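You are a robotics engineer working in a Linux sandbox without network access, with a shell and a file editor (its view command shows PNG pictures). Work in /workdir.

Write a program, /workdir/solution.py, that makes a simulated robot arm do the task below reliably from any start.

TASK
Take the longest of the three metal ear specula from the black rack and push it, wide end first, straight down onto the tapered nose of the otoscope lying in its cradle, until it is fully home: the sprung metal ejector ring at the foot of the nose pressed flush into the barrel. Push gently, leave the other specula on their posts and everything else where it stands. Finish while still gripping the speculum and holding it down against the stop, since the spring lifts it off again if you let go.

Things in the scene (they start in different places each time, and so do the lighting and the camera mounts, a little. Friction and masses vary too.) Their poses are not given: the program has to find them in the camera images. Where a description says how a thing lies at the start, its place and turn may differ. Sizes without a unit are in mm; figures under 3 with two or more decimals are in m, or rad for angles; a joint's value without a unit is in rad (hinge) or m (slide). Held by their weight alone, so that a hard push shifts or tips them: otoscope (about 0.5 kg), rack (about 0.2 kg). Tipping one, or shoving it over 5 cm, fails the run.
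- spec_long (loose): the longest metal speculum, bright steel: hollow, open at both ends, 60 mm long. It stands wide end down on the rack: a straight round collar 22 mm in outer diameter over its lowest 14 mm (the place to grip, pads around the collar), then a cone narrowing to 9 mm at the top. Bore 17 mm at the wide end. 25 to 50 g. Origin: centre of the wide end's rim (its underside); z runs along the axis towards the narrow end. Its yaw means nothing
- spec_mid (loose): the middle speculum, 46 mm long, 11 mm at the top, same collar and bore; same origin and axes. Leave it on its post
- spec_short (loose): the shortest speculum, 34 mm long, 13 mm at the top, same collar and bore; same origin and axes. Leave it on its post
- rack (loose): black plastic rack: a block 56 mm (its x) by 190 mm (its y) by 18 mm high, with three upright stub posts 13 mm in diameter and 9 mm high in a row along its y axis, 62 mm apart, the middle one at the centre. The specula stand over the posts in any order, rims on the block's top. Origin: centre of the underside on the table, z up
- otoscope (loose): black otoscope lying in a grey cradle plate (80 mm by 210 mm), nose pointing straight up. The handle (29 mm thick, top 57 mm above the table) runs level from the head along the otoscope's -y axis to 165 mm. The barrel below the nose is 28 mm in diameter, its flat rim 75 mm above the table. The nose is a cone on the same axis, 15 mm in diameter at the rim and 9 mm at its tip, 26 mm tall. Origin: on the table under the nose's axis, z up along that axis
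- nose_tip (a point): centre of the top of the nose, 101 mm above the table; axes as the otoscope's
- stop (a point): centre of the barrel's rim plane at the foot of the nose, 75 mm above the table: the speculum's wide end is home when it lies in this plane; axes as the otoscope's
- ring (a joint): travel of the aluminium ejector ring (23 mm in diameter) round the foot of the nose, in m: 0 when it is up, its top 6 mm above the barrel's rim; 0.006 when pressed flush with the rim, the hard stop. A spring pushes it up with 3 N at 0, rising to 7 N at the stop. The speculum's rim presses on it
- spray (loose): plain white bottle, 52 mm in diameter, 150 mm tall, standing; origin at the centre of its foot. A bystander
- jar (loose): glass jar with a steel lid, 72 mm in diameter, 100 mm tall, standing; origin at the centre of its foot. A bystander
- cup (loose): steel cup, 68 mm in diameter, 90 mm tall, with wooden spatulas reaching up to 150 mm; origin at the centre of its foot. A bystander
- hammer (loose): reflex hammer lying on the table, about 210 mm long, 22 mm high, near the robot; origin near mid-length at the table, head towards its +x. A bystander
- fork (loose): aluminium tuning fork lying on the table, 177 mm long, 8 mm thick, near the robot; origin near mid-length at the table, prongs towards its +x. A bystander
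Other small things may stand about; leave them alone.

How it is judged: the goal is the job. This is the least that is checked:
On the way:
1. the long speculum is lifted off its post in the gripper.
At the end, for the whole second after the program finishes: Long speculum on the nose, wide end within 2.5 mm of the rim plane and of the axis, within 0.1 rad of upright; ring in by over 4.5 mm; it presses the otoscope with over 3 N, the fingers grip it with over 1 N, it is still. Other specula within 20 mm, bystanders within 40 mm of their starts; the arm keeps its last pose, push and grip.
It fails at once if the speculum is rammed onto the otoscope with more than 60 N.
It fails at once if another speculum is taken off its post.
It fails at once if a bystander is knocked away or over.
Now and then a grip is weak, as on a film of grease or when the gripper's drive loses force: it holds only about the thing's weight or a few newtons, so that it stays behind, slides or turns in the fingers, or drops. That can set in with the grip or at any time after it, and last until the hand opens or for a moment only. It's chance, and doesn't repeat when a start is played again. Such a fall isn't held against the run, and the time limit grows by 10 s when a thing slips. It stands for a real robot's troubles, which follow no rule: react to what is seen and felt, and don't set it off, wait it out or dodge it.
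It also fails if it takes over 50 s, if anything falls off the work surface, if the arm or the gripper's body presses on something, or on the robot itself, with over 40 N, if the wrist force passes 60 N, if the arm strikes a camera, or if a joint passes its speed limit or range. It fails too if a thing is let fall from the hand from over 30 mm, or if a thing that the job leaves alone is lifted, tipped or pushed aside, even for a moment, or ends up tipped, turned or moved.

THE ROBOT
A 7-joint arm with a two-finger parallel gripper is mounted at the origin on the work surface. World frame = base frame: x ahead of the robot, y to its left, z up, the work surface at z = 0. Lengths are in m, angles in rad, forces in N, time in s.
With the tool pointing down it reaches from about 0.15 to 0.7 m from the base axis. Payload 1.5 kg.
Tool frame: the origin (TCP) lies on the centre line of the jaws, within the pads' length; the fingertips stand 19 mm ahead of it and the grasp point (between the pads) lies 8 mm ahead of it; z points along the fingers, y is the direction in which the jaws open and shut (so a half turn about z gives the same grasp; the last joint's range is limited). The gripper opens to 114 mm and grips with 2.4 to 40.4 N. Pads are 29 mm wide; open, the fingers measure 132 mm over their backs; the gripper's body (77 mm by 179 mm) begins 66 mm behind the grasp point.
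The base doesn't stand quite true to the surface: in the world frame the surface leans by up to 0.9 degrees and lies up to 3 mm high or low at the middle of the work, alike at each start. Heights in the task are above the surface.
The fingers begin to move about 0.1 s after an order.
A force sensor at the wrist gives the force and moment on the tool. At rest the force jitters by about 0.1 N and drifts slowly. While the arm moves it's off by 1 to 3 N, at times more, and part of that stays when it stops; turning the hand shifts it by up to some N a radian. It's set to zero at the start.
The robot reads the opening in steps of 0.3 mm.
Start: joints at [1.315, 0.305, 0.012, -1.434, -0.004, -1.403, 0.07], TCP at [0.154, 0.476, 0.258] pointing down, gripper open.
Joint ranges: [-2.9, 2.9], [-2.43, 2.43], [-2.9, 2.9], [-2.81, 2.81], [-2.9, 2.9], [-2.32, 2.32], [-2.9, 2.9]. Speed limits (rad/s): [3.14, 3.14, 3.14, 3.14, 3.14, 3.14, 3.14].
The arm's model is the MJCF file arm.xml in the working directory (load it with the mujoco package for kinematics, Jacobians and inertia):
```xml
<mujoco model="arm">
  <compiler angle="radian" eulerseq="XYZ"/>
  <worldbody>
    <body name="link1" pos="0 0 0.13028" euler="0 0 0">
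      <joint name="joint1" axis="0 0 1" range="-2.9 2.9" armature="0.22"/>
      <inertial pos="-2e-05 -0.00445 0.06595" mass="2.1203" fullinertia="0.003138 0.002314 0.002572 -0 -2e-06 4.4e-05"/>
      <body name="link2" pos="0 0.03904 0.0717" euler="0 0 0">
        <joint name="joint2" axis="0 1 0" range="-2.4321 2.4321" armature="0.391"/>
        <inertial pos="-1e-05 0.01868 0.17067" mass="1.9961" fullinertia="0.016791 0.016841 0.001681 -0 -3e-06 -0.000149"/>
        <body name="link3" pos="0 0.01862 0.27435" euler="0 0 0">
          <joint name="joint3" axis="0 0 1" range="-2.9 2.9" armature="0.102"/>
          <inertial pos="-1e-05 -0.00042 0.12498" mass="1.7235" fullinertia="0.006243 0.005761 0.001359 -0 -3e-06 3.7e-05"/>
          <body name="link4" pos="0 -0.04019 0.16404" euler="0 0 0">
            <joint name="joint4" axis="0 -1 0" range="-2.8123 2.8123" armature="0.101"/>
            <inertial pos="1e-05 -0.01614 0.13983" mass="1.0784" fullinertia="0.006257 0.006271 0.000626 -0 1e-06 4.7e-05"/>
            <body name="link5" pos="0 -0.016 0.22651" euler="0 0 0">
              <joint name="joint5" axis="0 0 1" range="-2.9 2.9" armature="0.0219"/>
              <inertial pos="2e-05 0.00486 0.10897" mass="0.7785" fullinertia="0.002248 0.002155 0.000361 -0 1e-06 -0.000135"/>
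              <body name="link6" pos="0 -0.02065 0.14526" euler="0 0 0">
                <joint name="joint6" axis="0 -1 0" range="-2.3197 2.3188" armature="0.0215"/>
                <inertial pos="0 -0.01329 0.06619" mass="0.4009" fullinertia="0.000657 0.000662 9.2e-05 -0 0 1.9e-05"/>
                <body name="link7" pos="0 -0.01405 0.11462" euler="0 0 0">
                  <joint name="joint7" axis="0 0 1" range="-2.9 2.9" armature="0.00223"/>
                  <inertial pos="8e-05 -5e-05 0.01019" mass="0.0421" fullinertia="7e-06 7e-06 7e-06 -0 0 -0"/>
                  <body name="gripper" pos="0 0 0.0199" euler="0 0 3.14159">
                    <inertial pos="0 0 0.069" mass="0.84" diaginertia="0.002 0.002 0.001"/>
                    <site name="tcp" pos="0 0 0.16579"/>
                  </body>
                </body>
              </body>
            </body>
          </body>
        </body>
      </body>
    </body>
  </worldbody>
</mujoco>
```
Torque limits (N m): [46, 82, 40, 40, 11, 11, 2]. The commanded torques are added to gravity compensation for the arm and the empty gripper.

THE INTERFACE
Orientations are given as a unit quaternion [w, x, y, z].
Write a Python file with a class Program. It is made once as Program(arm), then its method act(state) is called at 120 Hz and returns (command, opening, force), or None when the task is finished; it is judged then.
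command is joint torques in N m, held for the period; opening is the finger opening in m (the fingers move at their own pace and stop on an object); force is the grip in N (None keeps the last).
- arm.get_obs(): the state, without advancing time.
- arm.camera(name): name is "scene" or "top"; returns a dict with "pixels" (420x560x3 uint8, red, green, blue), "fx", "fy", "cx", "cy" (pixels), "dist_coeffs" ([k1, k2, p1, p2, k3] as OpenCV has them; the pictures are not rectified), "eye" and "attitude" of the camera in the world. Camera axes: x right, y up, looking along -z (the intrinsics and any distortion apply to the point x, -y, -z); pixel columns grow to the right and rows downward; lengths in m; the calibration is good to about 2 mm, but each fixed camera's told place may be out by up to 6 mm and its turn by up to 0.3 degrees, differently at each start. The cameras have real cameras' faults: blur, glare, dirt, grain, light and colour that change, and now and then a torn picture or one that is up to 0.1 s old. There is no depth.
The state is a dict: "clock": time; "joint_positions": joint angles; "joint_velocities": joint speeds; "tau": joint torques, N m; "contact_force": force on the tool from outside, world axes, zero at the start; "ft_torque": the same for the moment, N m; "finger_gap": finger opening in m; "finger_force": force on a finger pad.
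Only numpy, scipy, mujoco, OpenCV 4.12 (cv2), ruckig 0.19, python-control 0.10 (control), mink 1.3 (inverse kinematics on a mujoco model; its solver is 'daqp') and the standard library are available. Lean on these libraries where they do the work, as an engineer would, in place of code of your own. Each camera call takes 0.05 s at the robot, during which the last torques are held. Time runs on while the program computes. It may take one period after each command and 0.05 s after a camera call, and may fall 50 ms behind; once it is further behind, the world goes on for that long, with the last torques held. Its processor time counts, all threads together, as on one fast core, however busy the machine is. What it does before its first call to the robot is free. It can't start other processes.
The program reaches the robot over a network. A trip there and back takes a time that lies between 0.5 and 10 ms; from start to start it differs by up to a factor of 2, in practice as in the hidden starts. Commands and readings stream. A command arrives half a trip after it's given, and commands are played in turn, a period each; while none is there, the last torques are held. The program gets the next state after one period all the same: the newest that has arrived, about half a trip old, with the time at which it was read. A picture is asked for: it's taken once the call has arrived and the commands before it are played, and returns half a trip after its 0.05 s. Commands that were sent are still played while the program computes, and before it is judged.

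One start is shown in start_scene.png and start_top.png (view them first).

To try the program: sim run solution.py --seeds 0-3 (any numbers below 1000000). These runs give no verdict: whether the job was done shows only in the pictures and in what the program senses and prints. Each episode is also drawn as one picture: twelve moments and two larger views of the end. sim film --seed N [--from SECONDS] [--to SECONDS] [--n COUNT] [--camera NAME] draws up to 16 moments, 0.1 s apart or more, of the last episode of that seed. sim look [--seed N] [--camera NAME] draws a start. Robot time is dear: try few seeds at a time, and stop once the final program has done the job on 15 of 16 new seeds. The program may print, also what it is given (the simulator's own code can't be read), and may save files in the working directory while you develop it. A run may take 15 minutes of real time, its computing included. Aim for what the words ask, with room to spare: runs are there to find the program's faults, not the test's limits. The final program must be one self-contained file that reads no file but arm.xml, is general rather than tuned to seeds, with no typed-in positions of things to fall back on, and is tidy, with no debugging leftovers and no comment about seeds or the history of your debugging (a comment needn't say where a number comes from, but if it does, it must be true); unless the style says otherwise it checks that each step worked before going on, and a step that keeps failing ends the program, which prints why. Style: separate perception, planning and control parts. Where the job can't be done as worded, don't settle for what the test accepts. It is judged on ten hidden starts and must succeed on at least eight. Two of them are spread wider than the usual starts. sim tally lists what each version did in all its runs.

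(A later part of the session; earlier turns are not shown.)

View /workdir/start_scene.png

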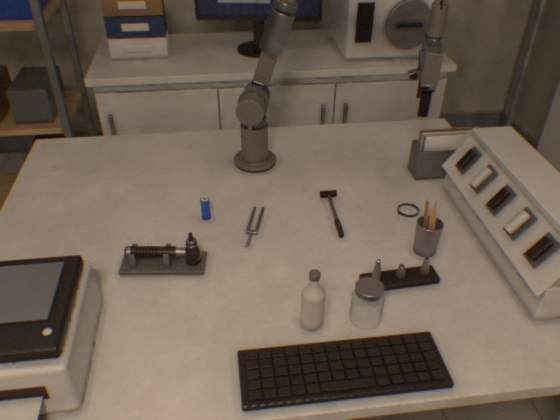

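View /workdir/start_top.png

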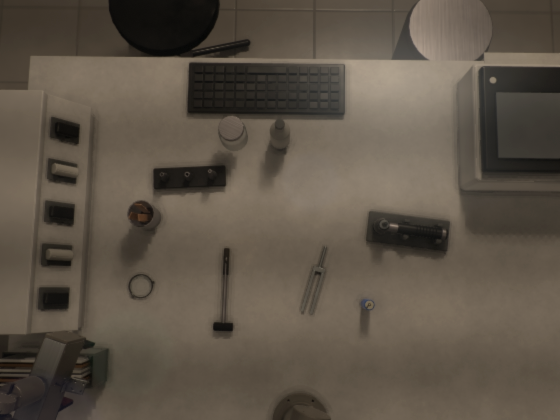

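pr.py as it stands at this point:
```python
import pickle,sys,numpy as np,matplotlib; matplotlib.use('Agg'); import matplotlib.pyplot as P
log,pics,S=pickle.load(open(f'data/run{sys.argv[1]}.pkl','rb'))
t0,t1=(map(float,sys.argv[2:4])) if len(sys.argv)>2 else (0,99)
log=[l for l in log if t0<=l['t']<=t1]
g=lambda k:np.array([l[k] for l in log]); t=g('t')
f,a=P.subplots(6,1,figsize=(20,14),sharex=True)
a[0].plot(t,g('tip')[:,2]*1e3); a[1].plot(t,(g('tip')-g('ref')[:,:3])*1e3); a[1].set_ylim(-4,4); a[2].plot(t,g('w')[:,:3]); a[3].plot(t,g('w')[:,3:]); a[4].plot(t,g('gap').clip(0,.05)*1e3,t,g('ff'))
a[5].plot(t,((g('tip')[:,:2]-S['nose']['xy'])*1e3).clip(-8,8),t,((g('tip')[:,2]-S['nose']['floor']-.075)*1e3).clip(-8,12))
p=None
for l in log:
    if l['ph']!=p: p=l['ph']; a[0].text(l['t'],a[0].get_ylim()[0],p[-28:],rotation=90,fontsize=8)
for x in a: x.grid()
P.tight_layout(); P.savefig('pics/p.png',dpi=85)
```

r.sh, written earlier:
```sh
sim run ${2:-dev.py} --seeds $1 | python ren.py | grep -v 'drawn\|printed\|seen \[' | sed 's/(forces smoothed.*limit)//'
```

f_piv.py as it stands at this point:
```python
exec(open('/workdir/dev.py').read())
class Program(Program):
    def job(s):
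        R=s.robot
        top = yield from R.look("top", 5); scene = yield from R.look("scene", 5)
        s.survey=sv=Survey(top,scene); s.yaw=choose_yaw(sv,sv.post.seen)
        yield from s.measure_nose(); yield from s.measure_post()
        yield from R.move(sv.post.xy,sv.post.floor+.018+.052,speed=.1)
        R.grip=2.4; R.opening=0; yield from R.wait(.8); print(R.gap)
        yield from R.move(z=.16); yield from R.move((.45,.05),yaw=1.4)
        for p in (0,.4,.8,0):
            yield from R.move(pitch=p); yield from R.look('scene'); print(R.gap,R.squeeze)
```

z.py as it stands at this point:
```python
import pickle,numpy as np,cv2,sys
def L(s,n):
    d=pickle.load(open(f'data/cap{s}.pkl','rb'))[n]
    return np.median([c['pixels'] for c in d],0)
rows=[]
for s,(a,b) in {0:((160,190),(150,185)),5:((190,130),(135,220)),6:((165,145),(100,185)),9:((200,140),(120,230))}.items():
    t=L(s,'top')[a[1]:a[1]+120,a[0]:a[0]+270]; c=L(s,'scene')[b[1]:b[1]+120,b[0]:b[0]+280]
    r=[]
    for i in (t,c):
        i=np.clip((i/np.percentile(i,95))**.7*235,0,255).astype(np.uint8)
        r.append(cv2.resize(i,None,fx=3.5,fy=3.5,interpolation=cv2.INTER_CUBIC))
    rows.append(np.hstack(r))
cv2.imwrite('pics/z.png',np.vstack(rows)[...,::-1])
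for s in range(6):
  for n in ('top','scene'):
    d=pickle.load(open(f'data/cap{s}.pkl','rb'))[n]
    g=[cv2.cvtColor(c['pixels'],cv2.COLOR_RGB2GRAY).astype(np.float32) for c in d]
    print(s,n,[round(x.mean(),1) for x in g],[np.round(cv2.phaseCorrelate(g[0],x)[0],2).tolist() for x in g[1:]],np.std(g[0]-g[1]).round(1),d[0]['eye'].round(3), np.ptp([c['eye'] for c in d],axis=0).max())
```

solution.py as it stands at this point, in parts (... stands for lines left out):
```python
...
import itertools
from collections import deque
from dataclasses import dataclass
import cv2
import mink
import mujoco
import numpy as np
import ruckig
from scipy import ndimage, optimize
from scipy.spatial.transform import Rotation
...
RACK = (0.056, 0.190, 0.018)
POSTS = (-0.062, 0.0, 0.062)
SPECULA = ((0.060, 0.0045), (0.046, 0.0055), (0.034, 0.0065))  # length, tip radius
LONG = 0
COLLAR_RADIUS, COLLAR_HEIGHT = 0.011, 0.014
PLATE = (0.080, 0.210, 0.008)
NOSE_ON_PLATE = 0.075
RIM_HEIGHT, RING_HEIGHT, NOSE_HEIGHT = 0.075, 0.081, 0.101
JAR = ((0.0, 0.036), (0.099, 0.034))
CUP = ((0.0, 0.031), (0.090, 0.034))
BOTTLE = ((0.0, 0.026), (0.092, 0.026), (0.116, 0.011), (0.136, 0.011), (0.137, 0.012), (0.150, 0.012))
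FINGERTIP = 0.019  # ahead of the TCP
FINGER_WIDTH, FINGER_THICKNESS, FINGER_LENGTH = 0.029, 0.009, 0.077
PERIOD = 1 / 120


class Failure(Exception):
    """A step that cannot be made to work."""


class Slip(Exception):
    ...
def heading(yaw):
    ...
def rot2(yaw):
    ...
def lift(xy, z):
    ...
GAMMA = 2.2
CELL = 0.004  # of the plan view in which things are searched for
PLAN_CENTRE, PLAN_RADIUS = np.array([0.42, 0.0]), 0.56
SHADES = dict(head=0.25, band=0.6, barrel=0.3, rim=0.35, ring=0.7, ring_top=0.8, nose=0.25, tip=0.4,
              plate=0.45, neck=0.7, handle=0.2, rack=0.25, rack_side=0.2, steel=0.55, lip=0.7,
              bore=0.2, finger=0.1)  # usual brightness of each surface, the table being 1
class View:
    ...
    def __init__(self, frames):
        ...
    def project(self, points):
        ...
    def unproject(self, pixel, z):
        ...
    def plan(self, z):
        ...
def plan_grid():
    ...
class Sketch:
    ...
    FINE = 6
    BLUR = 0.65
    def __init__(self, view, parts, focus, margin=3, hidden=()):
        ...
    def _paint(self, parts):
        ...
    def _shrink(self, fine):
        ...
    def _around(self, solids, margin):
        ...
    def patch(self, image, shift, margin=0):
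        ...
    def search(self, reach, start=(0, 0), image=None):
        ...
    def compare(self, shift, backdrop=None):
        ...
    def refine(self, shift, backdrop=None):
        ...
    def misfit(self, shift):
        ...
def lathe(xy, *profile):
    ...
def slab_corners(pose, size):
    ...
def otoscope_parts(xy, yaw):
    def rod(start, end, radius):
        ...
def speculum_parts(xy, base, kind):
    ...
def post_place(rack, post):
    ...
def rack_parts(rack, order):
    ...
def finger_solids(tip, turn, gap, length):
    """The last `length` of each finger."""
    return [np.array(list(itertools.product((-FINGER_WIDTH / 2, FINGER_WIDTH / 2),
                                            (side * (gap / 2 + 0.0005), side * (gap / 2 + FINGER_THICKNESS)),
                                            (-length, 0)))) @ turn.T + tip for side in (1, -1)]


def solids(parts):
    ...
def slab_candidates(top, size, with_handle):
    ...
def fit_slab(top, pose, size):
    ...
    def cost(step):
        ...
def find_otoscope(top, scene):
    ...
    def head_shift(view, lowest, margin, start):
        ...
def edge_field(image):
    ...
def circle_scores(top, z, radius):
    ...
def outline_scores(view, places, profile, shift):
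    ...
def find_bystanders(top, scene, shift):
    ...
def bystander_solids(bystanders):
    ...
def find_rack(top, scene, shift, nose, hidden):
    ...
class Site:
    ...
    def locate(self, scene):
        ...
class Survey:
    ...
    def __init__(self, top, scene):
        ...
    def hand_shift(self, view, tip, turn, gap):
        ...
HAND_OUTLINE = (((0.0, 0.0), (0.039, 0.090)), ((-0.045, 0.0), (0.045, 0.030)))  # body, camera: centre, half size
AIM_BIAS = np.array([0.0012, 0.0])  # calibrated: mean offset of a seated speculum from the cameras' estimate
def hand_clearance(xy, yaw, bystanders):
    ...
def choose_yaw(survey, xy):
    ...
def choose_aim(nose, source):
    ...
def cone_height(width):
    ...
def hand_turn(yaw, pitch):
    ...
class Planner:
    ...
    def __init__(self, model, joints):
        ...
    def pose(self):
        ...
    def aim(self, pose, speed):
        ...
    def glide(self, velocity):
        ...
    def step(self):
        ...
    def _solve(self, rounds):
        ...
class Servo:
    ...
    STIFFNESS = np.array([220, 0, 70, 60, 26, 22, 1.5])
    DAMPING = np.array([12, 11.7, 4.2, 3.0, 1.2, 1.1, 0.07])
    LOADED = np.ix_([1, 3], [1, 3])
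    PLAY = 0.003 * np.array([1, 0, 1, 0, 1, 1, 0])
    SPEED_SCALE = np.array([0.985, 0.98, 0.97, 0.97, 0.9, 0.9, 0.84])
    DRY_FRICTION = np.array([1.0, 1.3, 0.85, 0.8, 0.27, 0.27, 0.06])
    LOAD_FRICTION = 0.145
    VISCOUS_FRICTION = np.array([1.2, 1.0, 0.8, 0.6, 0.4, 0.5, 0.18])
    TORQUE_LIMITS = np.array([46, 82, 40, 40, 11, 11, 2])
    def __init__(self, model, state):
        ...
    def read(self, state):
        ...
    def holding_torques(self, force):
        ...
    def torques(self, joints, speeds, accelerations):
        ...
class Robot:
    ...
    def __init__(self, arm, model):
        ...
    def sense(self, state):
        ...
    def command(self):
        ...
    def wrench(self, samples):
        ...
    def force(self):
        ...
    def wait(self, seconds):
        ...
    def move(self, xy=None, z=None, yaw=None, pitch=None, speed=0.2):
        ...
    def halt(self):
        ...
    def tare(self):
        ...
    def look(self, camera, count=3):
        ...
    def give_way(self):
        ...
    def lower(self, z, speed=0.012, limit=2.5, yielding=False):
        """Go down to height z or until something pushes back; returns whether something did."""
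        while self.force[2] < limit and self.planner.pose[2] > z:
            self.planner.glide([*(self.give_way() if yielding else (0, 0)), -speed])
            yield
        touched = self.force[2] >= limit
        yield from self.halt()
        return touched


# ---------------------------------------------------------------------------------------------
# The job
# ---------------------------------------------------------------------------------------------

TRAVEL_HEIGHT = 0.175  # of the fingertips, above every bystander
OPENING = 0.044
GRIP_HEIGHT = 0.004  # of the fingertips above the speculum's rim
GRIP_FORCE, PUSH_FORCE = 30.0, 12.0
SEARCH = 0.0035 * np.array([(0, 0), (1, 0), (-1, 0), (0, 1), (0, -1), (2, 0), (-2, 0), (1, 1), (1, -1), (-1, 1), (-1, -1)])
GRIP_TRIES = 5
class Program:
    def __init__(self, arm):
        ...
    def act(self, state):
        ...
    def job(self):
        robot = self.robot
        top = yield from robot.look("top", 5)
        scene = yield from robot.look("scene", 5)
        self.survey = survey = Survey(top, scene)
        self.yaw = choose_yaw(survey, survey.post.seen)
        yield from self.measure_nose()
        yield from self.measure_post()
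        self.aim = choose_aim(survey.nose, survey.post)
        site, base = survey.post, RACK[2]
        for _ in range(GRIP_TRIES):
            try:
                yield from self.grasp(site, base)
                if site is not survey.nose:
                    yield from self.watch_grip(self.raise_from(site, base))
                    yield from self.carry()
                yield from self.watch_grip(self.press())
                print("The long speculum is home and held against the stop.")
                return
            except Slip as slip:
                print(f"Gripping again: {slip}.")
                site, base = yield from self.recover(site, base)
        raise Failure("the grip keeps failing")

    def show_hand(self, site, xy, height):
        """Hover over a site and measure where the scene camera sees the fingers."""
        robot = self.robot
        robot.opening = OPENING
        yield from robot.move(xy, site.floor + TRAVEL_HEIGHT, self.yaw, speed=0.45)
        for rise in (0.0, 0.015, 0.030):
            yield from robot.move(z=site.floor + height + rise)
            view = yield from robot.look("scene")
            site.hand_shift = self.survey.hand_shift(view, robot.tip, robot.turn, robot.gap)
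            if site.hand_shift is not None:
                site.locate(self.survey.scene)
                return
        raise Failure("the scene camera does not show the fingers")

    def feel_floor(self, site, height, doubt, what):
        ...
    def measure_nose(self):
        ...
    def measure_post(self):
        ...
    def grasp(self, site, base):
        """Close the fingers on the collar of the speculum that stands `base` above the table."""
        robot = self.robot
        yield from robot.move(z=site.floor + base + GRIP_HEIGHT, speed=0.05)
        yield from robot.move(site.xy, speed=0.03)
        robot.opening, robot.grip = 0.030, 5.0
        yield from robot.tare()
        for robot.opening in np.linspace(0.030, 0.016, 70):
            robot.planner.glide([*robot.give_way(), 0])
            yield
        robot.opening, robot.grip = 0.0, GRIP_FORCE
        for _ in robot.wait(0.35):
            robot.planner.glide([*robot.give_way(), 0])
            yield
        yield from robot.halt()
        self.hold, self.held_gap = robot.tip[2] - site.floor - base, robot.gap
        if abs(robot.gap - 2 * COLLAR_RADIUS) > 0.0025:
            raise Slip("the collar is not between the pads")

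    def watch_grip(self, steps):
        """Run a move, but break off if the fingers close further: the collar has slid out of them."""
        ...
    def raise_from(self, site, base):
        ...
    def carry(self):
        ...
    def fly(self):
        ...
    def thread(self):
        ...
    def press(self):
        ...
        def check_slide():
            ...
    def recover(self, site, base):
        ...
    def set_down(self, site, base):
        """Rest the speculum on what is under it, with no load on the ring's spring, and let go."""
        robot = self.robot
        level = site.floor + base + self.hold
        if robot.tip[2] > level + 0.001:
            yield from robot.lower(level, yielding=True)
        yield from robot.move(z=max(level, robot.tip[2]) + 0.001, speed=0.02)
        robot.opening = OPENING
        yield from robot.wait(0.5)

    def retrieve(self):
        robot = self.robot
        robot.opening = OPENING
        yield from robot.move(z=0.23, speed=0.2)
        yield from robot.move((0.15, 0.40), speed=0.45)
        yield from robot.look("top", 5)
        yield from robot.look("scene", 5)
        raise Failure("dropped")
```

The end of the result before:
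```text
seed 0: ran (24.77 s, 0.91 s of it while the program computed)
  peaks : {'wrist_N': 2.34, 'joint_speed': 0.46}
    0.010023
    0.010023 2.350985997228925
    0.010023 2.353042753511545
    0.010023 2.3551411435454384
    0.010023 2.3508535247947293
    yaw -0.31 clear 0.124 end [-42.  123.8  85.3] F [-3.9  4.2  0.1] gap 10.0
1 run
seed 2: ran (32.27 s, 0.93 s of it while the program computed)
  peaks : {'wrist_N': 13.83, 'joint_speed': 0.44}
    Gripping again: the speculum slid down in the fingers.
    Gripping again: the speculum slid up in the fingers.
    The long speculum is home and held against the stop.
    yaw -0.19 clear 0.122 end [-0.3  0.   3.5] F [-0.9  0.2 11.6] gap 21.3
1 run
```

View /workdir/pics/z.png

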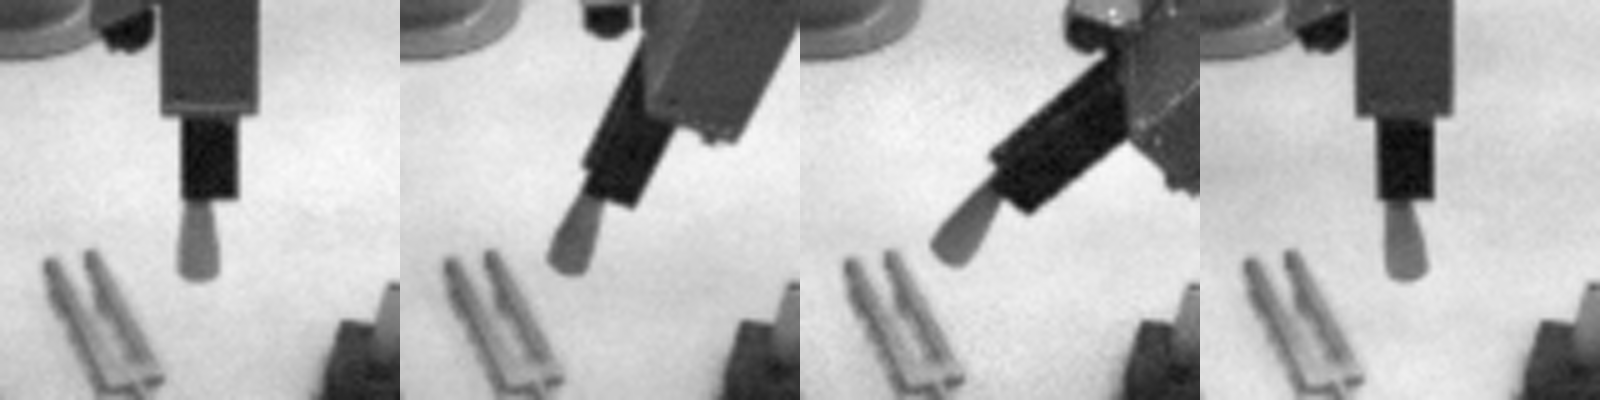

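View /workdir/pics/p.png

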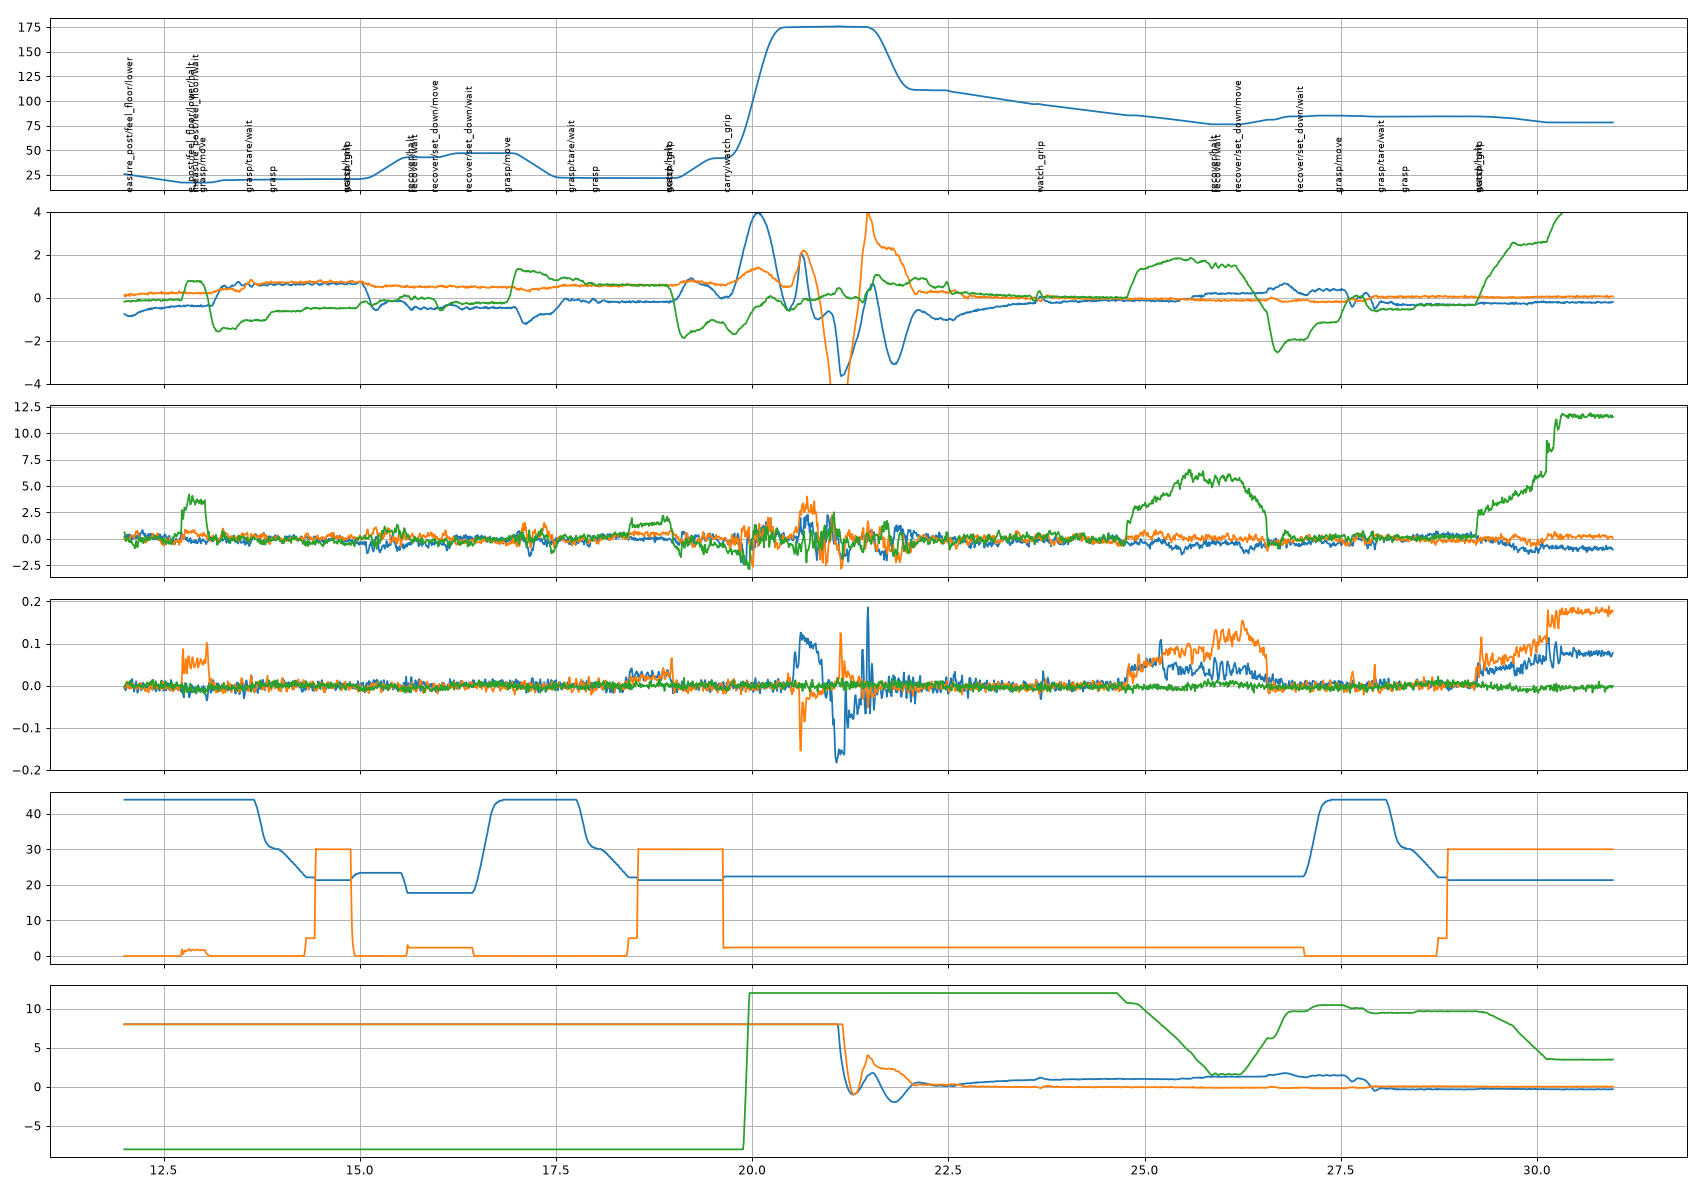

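```bash
cd /workdir; cat > t7.py <<'E'
from solution import *
import pickle,sys
m=mujoco.MjModel.from_xml_path('arm.xml')
for s in [0,1]+list(range(3,23)):
    log,pics,S=pickle.load(open(f'data/run{s}.pkl','rb'))
    g=[l for l in log if l['ph']=='grasp']; out=''
    if g:
        t1=g[-1]['t']; h=[l for l in log if l['t']>t1]; F=np.array([l['w'] for l in g]); k=np.ones(8)/8
        out=f"ffmin {min(l['ff'] for l in h):.1f} gap {np.ptp([l['gap'] for l in h])*1e3:.1f} closeF {np.hypot(np.convolve(F[:,0],k),np.convolve(F[:,1],k)).max():.1f} moved {((g[-1]['tip']-g[0]['tip'])*1e3).round(1)}"
    if len(pics)>16:
        sv=Survey(View([p[2] for p in pics[:5]]),View([p[2] for p in pics[5:10]]))
        st=pics[18][1]; tip,turn=Servo(m,st).read(st); v=View([p[2] for p in pics[16:19]]); gap=st['finger_gap']
        if s==0:
            sh=sv.hand_shift(v,tip,turn,gap); fs=finger_solids(tip,turn,gap,.077)
            p=speculum_parts(tip[:2],tip[2]-.052,0)[:1]; sk=Sketch(v,p,solids(p),hidden=fs); a=sk.refine(sk.search(5,sh)[1],sv.scene); print(sh,a-sh)
    print(s,out)
E
python t7.py; bash r.sh 100-111
```

```text
[ 0.20832696 -3.82520156] [-2.20013668 -0.15559669]
0 
1 ffmin 30.0 gap 0.0 closeF 0.6 moved [-0.3 -0.   0.3]
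3 ffmin 30.0 gap 0.0 closeF 0.7 moved [-0.4  3.4 -0. ]
4 ffmin 30.0 gap 0.0 closeF 0.6 moved [-0.2  0.3  0.3]
5 ffmin 30.0 gap 0.0 closeF 0.3 moved [-0.3 -0.1  0. ]
6 ffmin 30.0 gap 0.0 closeF 0.3 moved [-0. -0. -0.]
7 ffmin 30.0 gap 0.0 closeF 0.4 moved [0.1 0.1 0.4]
8 ffmin 30.0 gap 0.0 closeF 0.5 moved [-0.2 -0.1  0.5]
9 ffmin 30.0 gap 0.0 closeF 0.7 moved [-0.3  2.   0.3]
10 ffmin 30.0 gap 0.0 closeF 0.6 moved [-0.1 -0.   0.3]
11 ffmin 4.9 gap 0.5 closeF 0.3 moved [0.1 0.1 0. ]
12 ffmin 30.0 gap 0.0 closeF 0.3 moved [-0.2 -0.1  0.3]
13 ffmin 30.0 gap 0.0 closeF 0.4 moved [-0.1  0.7  0.3]
14 ffmin 30.0 gap 0.0 closeF 0.4 moved [0.1 0.1 0.1]
15 ffmin 30.0 gap 0.0 closeF 0.4 moved [-0.6  1.9  0. ]
16 ffmin 30.0 gap 0.0 closeF 0.6 moved [-0.3  0.1  0.1]
17 ffmin 30.0 gap 0.0 closeF 0.8 moved [-0.4 -0.1  0.2]
18 ffmin 30.0 gap 0.0 closeF 0.8 moved [ 0.1 -0.   0.3]
19 ffmin 30.0 gap 0.0 closeF 0.4 moved [ 0.  0. -0.]
20 ffmin 30.0 gap 0.0 closeF 0.4 moved [-0.3 -0.5  0.5]
21 ffmin 30.0 gap 0.0 closeF 0.6 moved [-0.4 -0.   0.4]
22 ffmin 30.0 gap 0.0 closeF 0.6 moved [ 0.  -0.   0.3]
seed 100: ran (24.96 s, 0.98 s of it while the program computed)
  peaks : {'wrist_N': 13.69, 'joint_speed': 0.41}
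    The long speculum is home and held against the stop.
    yaw -0.36 clear 0.044 end [0.9 0.1 3.5] F [-0.9 -0.  12.1] gap 20.8
seed 101: ran (24.84 s, 1.02 s of it while the program computed)
  peaks : {'wrist_N': 13.66, 'joint_speed': 0.42}
    The long speculum is home and held against the stop.
    yaw -0.33 clear 0.092 end [ 1.7 -0.2  3.6] F [-0.5  0.4 12. ] gap 21.3
seed 102: ran (24.54 s, 0.95 s of it while the program computed)
  peaks : {'wrist_N': 13.79, 'joint_speed': 0.43}
    The long speculum is home and held against the stop.
    yaw -0.32 clear 0.104 end [1.9 0.  3.5] F [-0.6  0.2 12.3] gap 21.1
seed 103: ran (25.2 s, 0.99 s of it while the program computed)
  peaks : {'wrist_N': 13.72, 'joint_speed': 0.45}
    The long speculum is home and held against the stop.
    yaw -0.03 clear 0.026 end [1.  0.3 3.6] F [-0.4  0.6 12. ] gap 21.3
seed 104: ran (24.27 s, 0.9 s of it while the program computed)
  peaks : {'wrist_N': 13.63, 'joint_speed': 0.39}
    The long speculum is home and held against the stop.
    yaw -0.3 clear 0.026 end [2.8 0.5 4.3] F [-0.7  0.8 11.6] gap 21.1
seed 105: ran (24.73 s, 0.89 s of it while the program computed)
  peaks : {'wrist_N': 13.63, 'joint_speed': 0.43}
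    The long speculum is home and held against the stop.
    yaw -0.34 clear 0.056 end [ 2.8 -1.1  3.7] F [-0.4  0.  11.9] gap 21.1
seed 106: ran (24.7 s, 0.94 s of it while the program computed)
  peaks : {'wrist_N': 13.58, 'joint_speed': 0.45}
    The long speculum is home and held against the stop.
    yaw -0.21 clear 0.152 end [ 2.9 -0.5  4.5] F [-0.3  0.5 12. ] gap 20.8
seed 107: ran (24.93 s, 0.98 s of it while the program computed)
  peaks : {'wrist_N': 13.72, 'joint_speed': 0.47}
    The long speculum is home and held against the stop.
    yaw -0.24 clear 0.121 end [1.3 0.2 3.5] F [-0.9  0.6 12.6] gap 21.1
seed 108: ran (24.07 s, 0.92 s of it while the program computed)
  peaks : {'wrist_N': 13.59, 'joint_speed': 0.42}
    The long speculum is home and held against the stop.
    yaw -0.23 clear 0.032 end [ 1.7 -0.3  3.4] F [-0.7  0.1 11.6] gap 20.8
seed 109: ran (23.69 s, 0.92 s of it while the program computed)
  peaks : {'wrist_N': 13.72, 'joint_speed': 0.42}
    The long speculum is home and held against the stop.
    yaw -0.17 clear 0.025 end [1.8 0.  3.3] F [-0.8  0.4 12.4] gap 20.8
seed 110: ran (33.27 s, 0.97 s of it while the program computed)
  peaks : {'wrist_N': 13.53, 'joint_speed': 0.39}
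    Gripping again: the speculum stopped short of the stop.
    Gripping again: the speculum slid up in the fingers.
    The long speculum is home and held against the stop.
    yaw -0.29 clear 0.119 end [-0.1 -0.2  3.1] F [-1.   0.3 12. ] gap 20.8
seed 111: ran (28.21 s, 1.0 s of it while the program computed)
  peaks : {'wrist_N': 13.59, 'joint_speed': 0.43}
    Gripping again: the speculum slid down in the fingers.
    The long speculum is home and held against the stop.
    yaw -0.21 clear 0.111 end [ 0.7 -0.2  4.7] F [-1.3  0.1 12.2] gap 20.6
12 run
```

```bash
cd /workdir; python pr.py 111 12 50; cp pics/p.png pics/q.png; python pr.py 110 12 50
```

View /workdir/pics/p.png

View /workdir/pics/q.png

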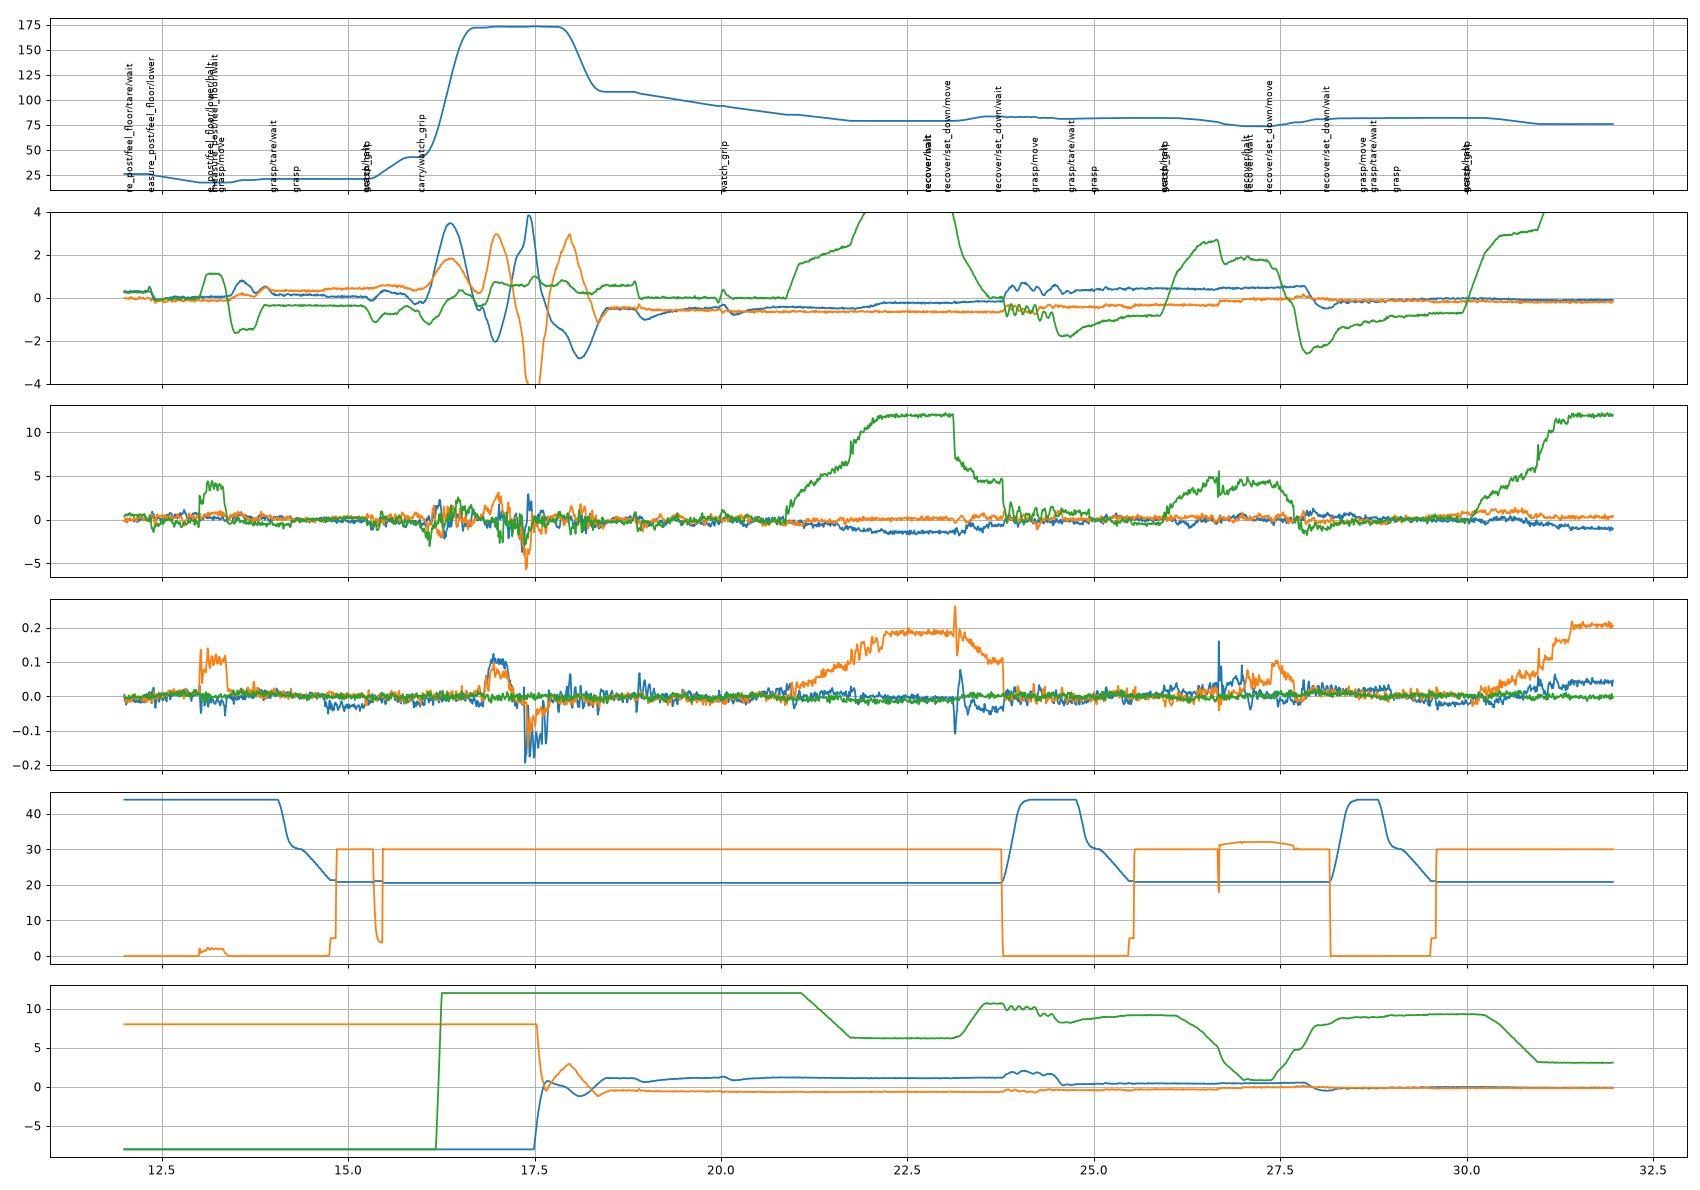

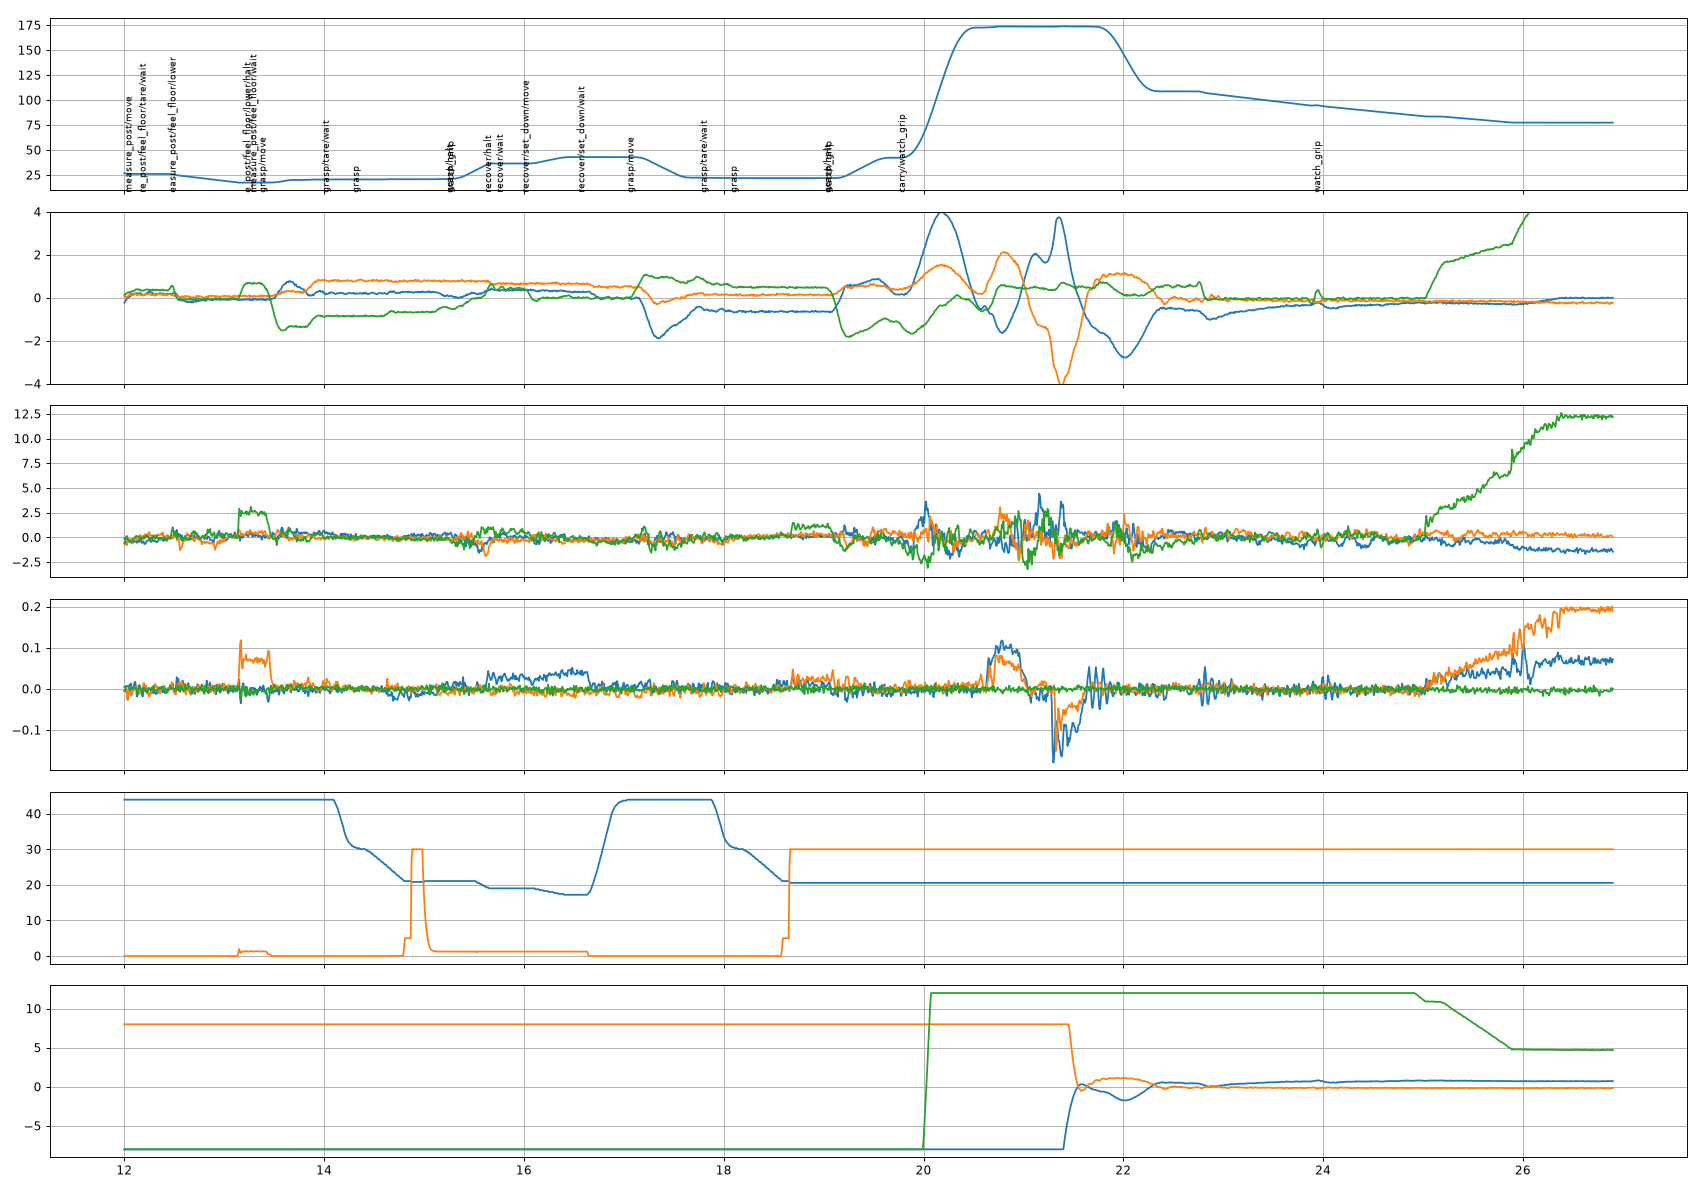

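```bash
cd /workdir; python - <<'E'
s=open('solution.py').read()
s=s.replace("(-length, 0))))","(-length, -TIP_UNSEEN))))")
s=s.replace("PERIOD = 1 / 120","TIP_UNSEEN = 0.0025  # calibrated: the fingers look this much shorter than they feel\nPERIOD = 1 / 120")
s=s.replace('''            raise Slip("the collar is not between the pads")
''','''            raise Slip("the collar is not between the pads")
        if robot.squeeze < GRIP_FORCE / 2:
            raise Slip("the fingers do not squeeze")
''')
i=s.index("        level = site.floor + base + self.hold\n        if robot.tip[2] >"); j=s.index("        robot.opening = OPENING\n        yield from robot.wait(0.5)")
s=s[:i]+'''        level = site.floor + base + self.hold
        if robot.tip[2] > level + 0.002:
            yield from robot.lower(level, yielding=True)
        yield from robot.unload()
'''+s[j:]
s=s.replace('''        yield from self.halt()
        return touched
''','''        yield from self.halt()
        return touched

    def unload(self, most=0.016):
        """Rise until nothing pushes the hand up any more."""
        highest = self.tip[2] + most
        while self.force[2] > 1.2 and self.tip[2] < highest:
            self.planner.glide([0, 0, 0.012])
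            yield
        yield from self.halt()
''')
s=s.replace("        self.survey = survey = Survey(top, scene)\n","        self.survey = survey = Survey(top, scene)\n        self.home = robot.planner.pose\n")
s=s.replace('''        yield from robot.move(z=0.23, speed=0.2)
        yield from robot.move((0.15, 0.40), speed=0.45)
''','''        yield from robot.move(z=max(robot.tip[2], TRAVEL_HEIGHT), speed=0.3)
        yield from robot.move(self.home[:2], *self.home[2:], speed=0.5)
''')
open('solution.py','w').write(s)
E
cat > f_drop.py <<'E'
exec(open('/workdir/dev.py').read())
class Program(Program):
    n=0
    def fly(s):
        s.n+=1; R=s.robot
        if s.n>1: yield from super().fly(); return
        k=int(np.random.default_rng().uniform(60,230)); print('drop at tick',k)
        for i,_ in enumerate(super().fly()):
            if i==k: R.opening=.024
            if i==k+30: R.opening=0
            yield
E
bash r.sh 30-33 f_drop.py
```

```text
seed 30: ran (22.18 s, 0.94 s of it while the program computed)
  peaks : {'wrist_N': 3.77, 'joint_speed': 0.48}
    drop at tick 67
    Gripping again: the speculum slid down in the fingers.
    Giving up: dropped.
    yaw 0.82 clear 0.028 end [-515.7  640.4  162.3] F [-0.5 -0.5 -0.3] gap 43.9
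seed 31: ran (23.42 s, 0.99 s of it while the program computed)
  peaks : {'wrist_N': 2.32, 'joint_speed': 0.5}
    drop at tick 140
    Gripping again: the speculum slid down in the fingers.
    Giving up: dropped.
    yaw -0.27 clear 0.108 end [-369.3  685.9  160.3] F [-0.4  1.5 -0.2] gap 43.9
seed 32: ran (22.26 s, 1.01 s of it while the program computed)
  peaks : {'wrist_N': 2.89, 'joint_speed': 0.44}
    drop at tick 85
    Gripping again: the speculum slid down in the fingers.
    Giving up: dropped.
    yaw -0.02 clear 0.025 end [-354.9  566.7  160.5] F [ 0.5 -1.   0.2] gap 43.9
seed 33: ran (23.19 s, 0.97 s of it while the program computed)
  peaks : {'wrist_N': 3.48, 'joint_speed': 0.49}
    drop at tick 102
    Gripping again: the speculum slid down in the fingers.
    Giving up: dropped.
    yaw 0.01 clear 0.032 end [-348.7  711.   160.2] F [-0.8 -0.5 -0.1] gap 43.9
4 run
```

```bash
cd /workdir; sed -i 's/uniform(60,230)/uniform(20,260)/' f_drop.py; bash r.sh 34-41 f_drop.py | grep 'tick\|Giving'; for s in $(seq 30 41); do cp data/run$s.pkl data/drop$s.pkl; done; cat > t8.py <<'E'
from solution import *
import pickle
rows=[]
for s in range(30,42):
    log,pics,S=pickle.load(open(f'data/drop{s}.pkl','rb')); V=lambda a,b:View([p[2] for p in pics[a:b]])
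    t0,s0,t1,s1=V(0,5),V(5,10),V(-10,-5),V(-5,None)
    a=t1.grey[100:300,130:430]*130; b=128+200*(t1.log-t0.log)[100:300,130:430]; c=s1.grey[150:350,170:470]*130
    rows.append(np.hstack([a,b,c]))
cv2.imwrite('pics/z.png',np.hstack([np.vstack(rows[:6]),np.vstack(rows[6:])]).clip(0,255).astype(np.uint8))
E
python t8.py
```

View /workdir/pics/z.png

```text
    drop at tick 90
    Giving up: dropped.
    drop at tick 165
    Giving up: dropped.
    drop at tick 118
    Giving up: dropped.
    drop at tick 27
    Giving up: dropped.
    drop at tick 39
    Giving up: dropped.
    drop at tick 41
    Giving up: dropped.
    drop at tick 47
    Giving up: dropped.
    drop at tick 90
    Giving up: dropped.
```

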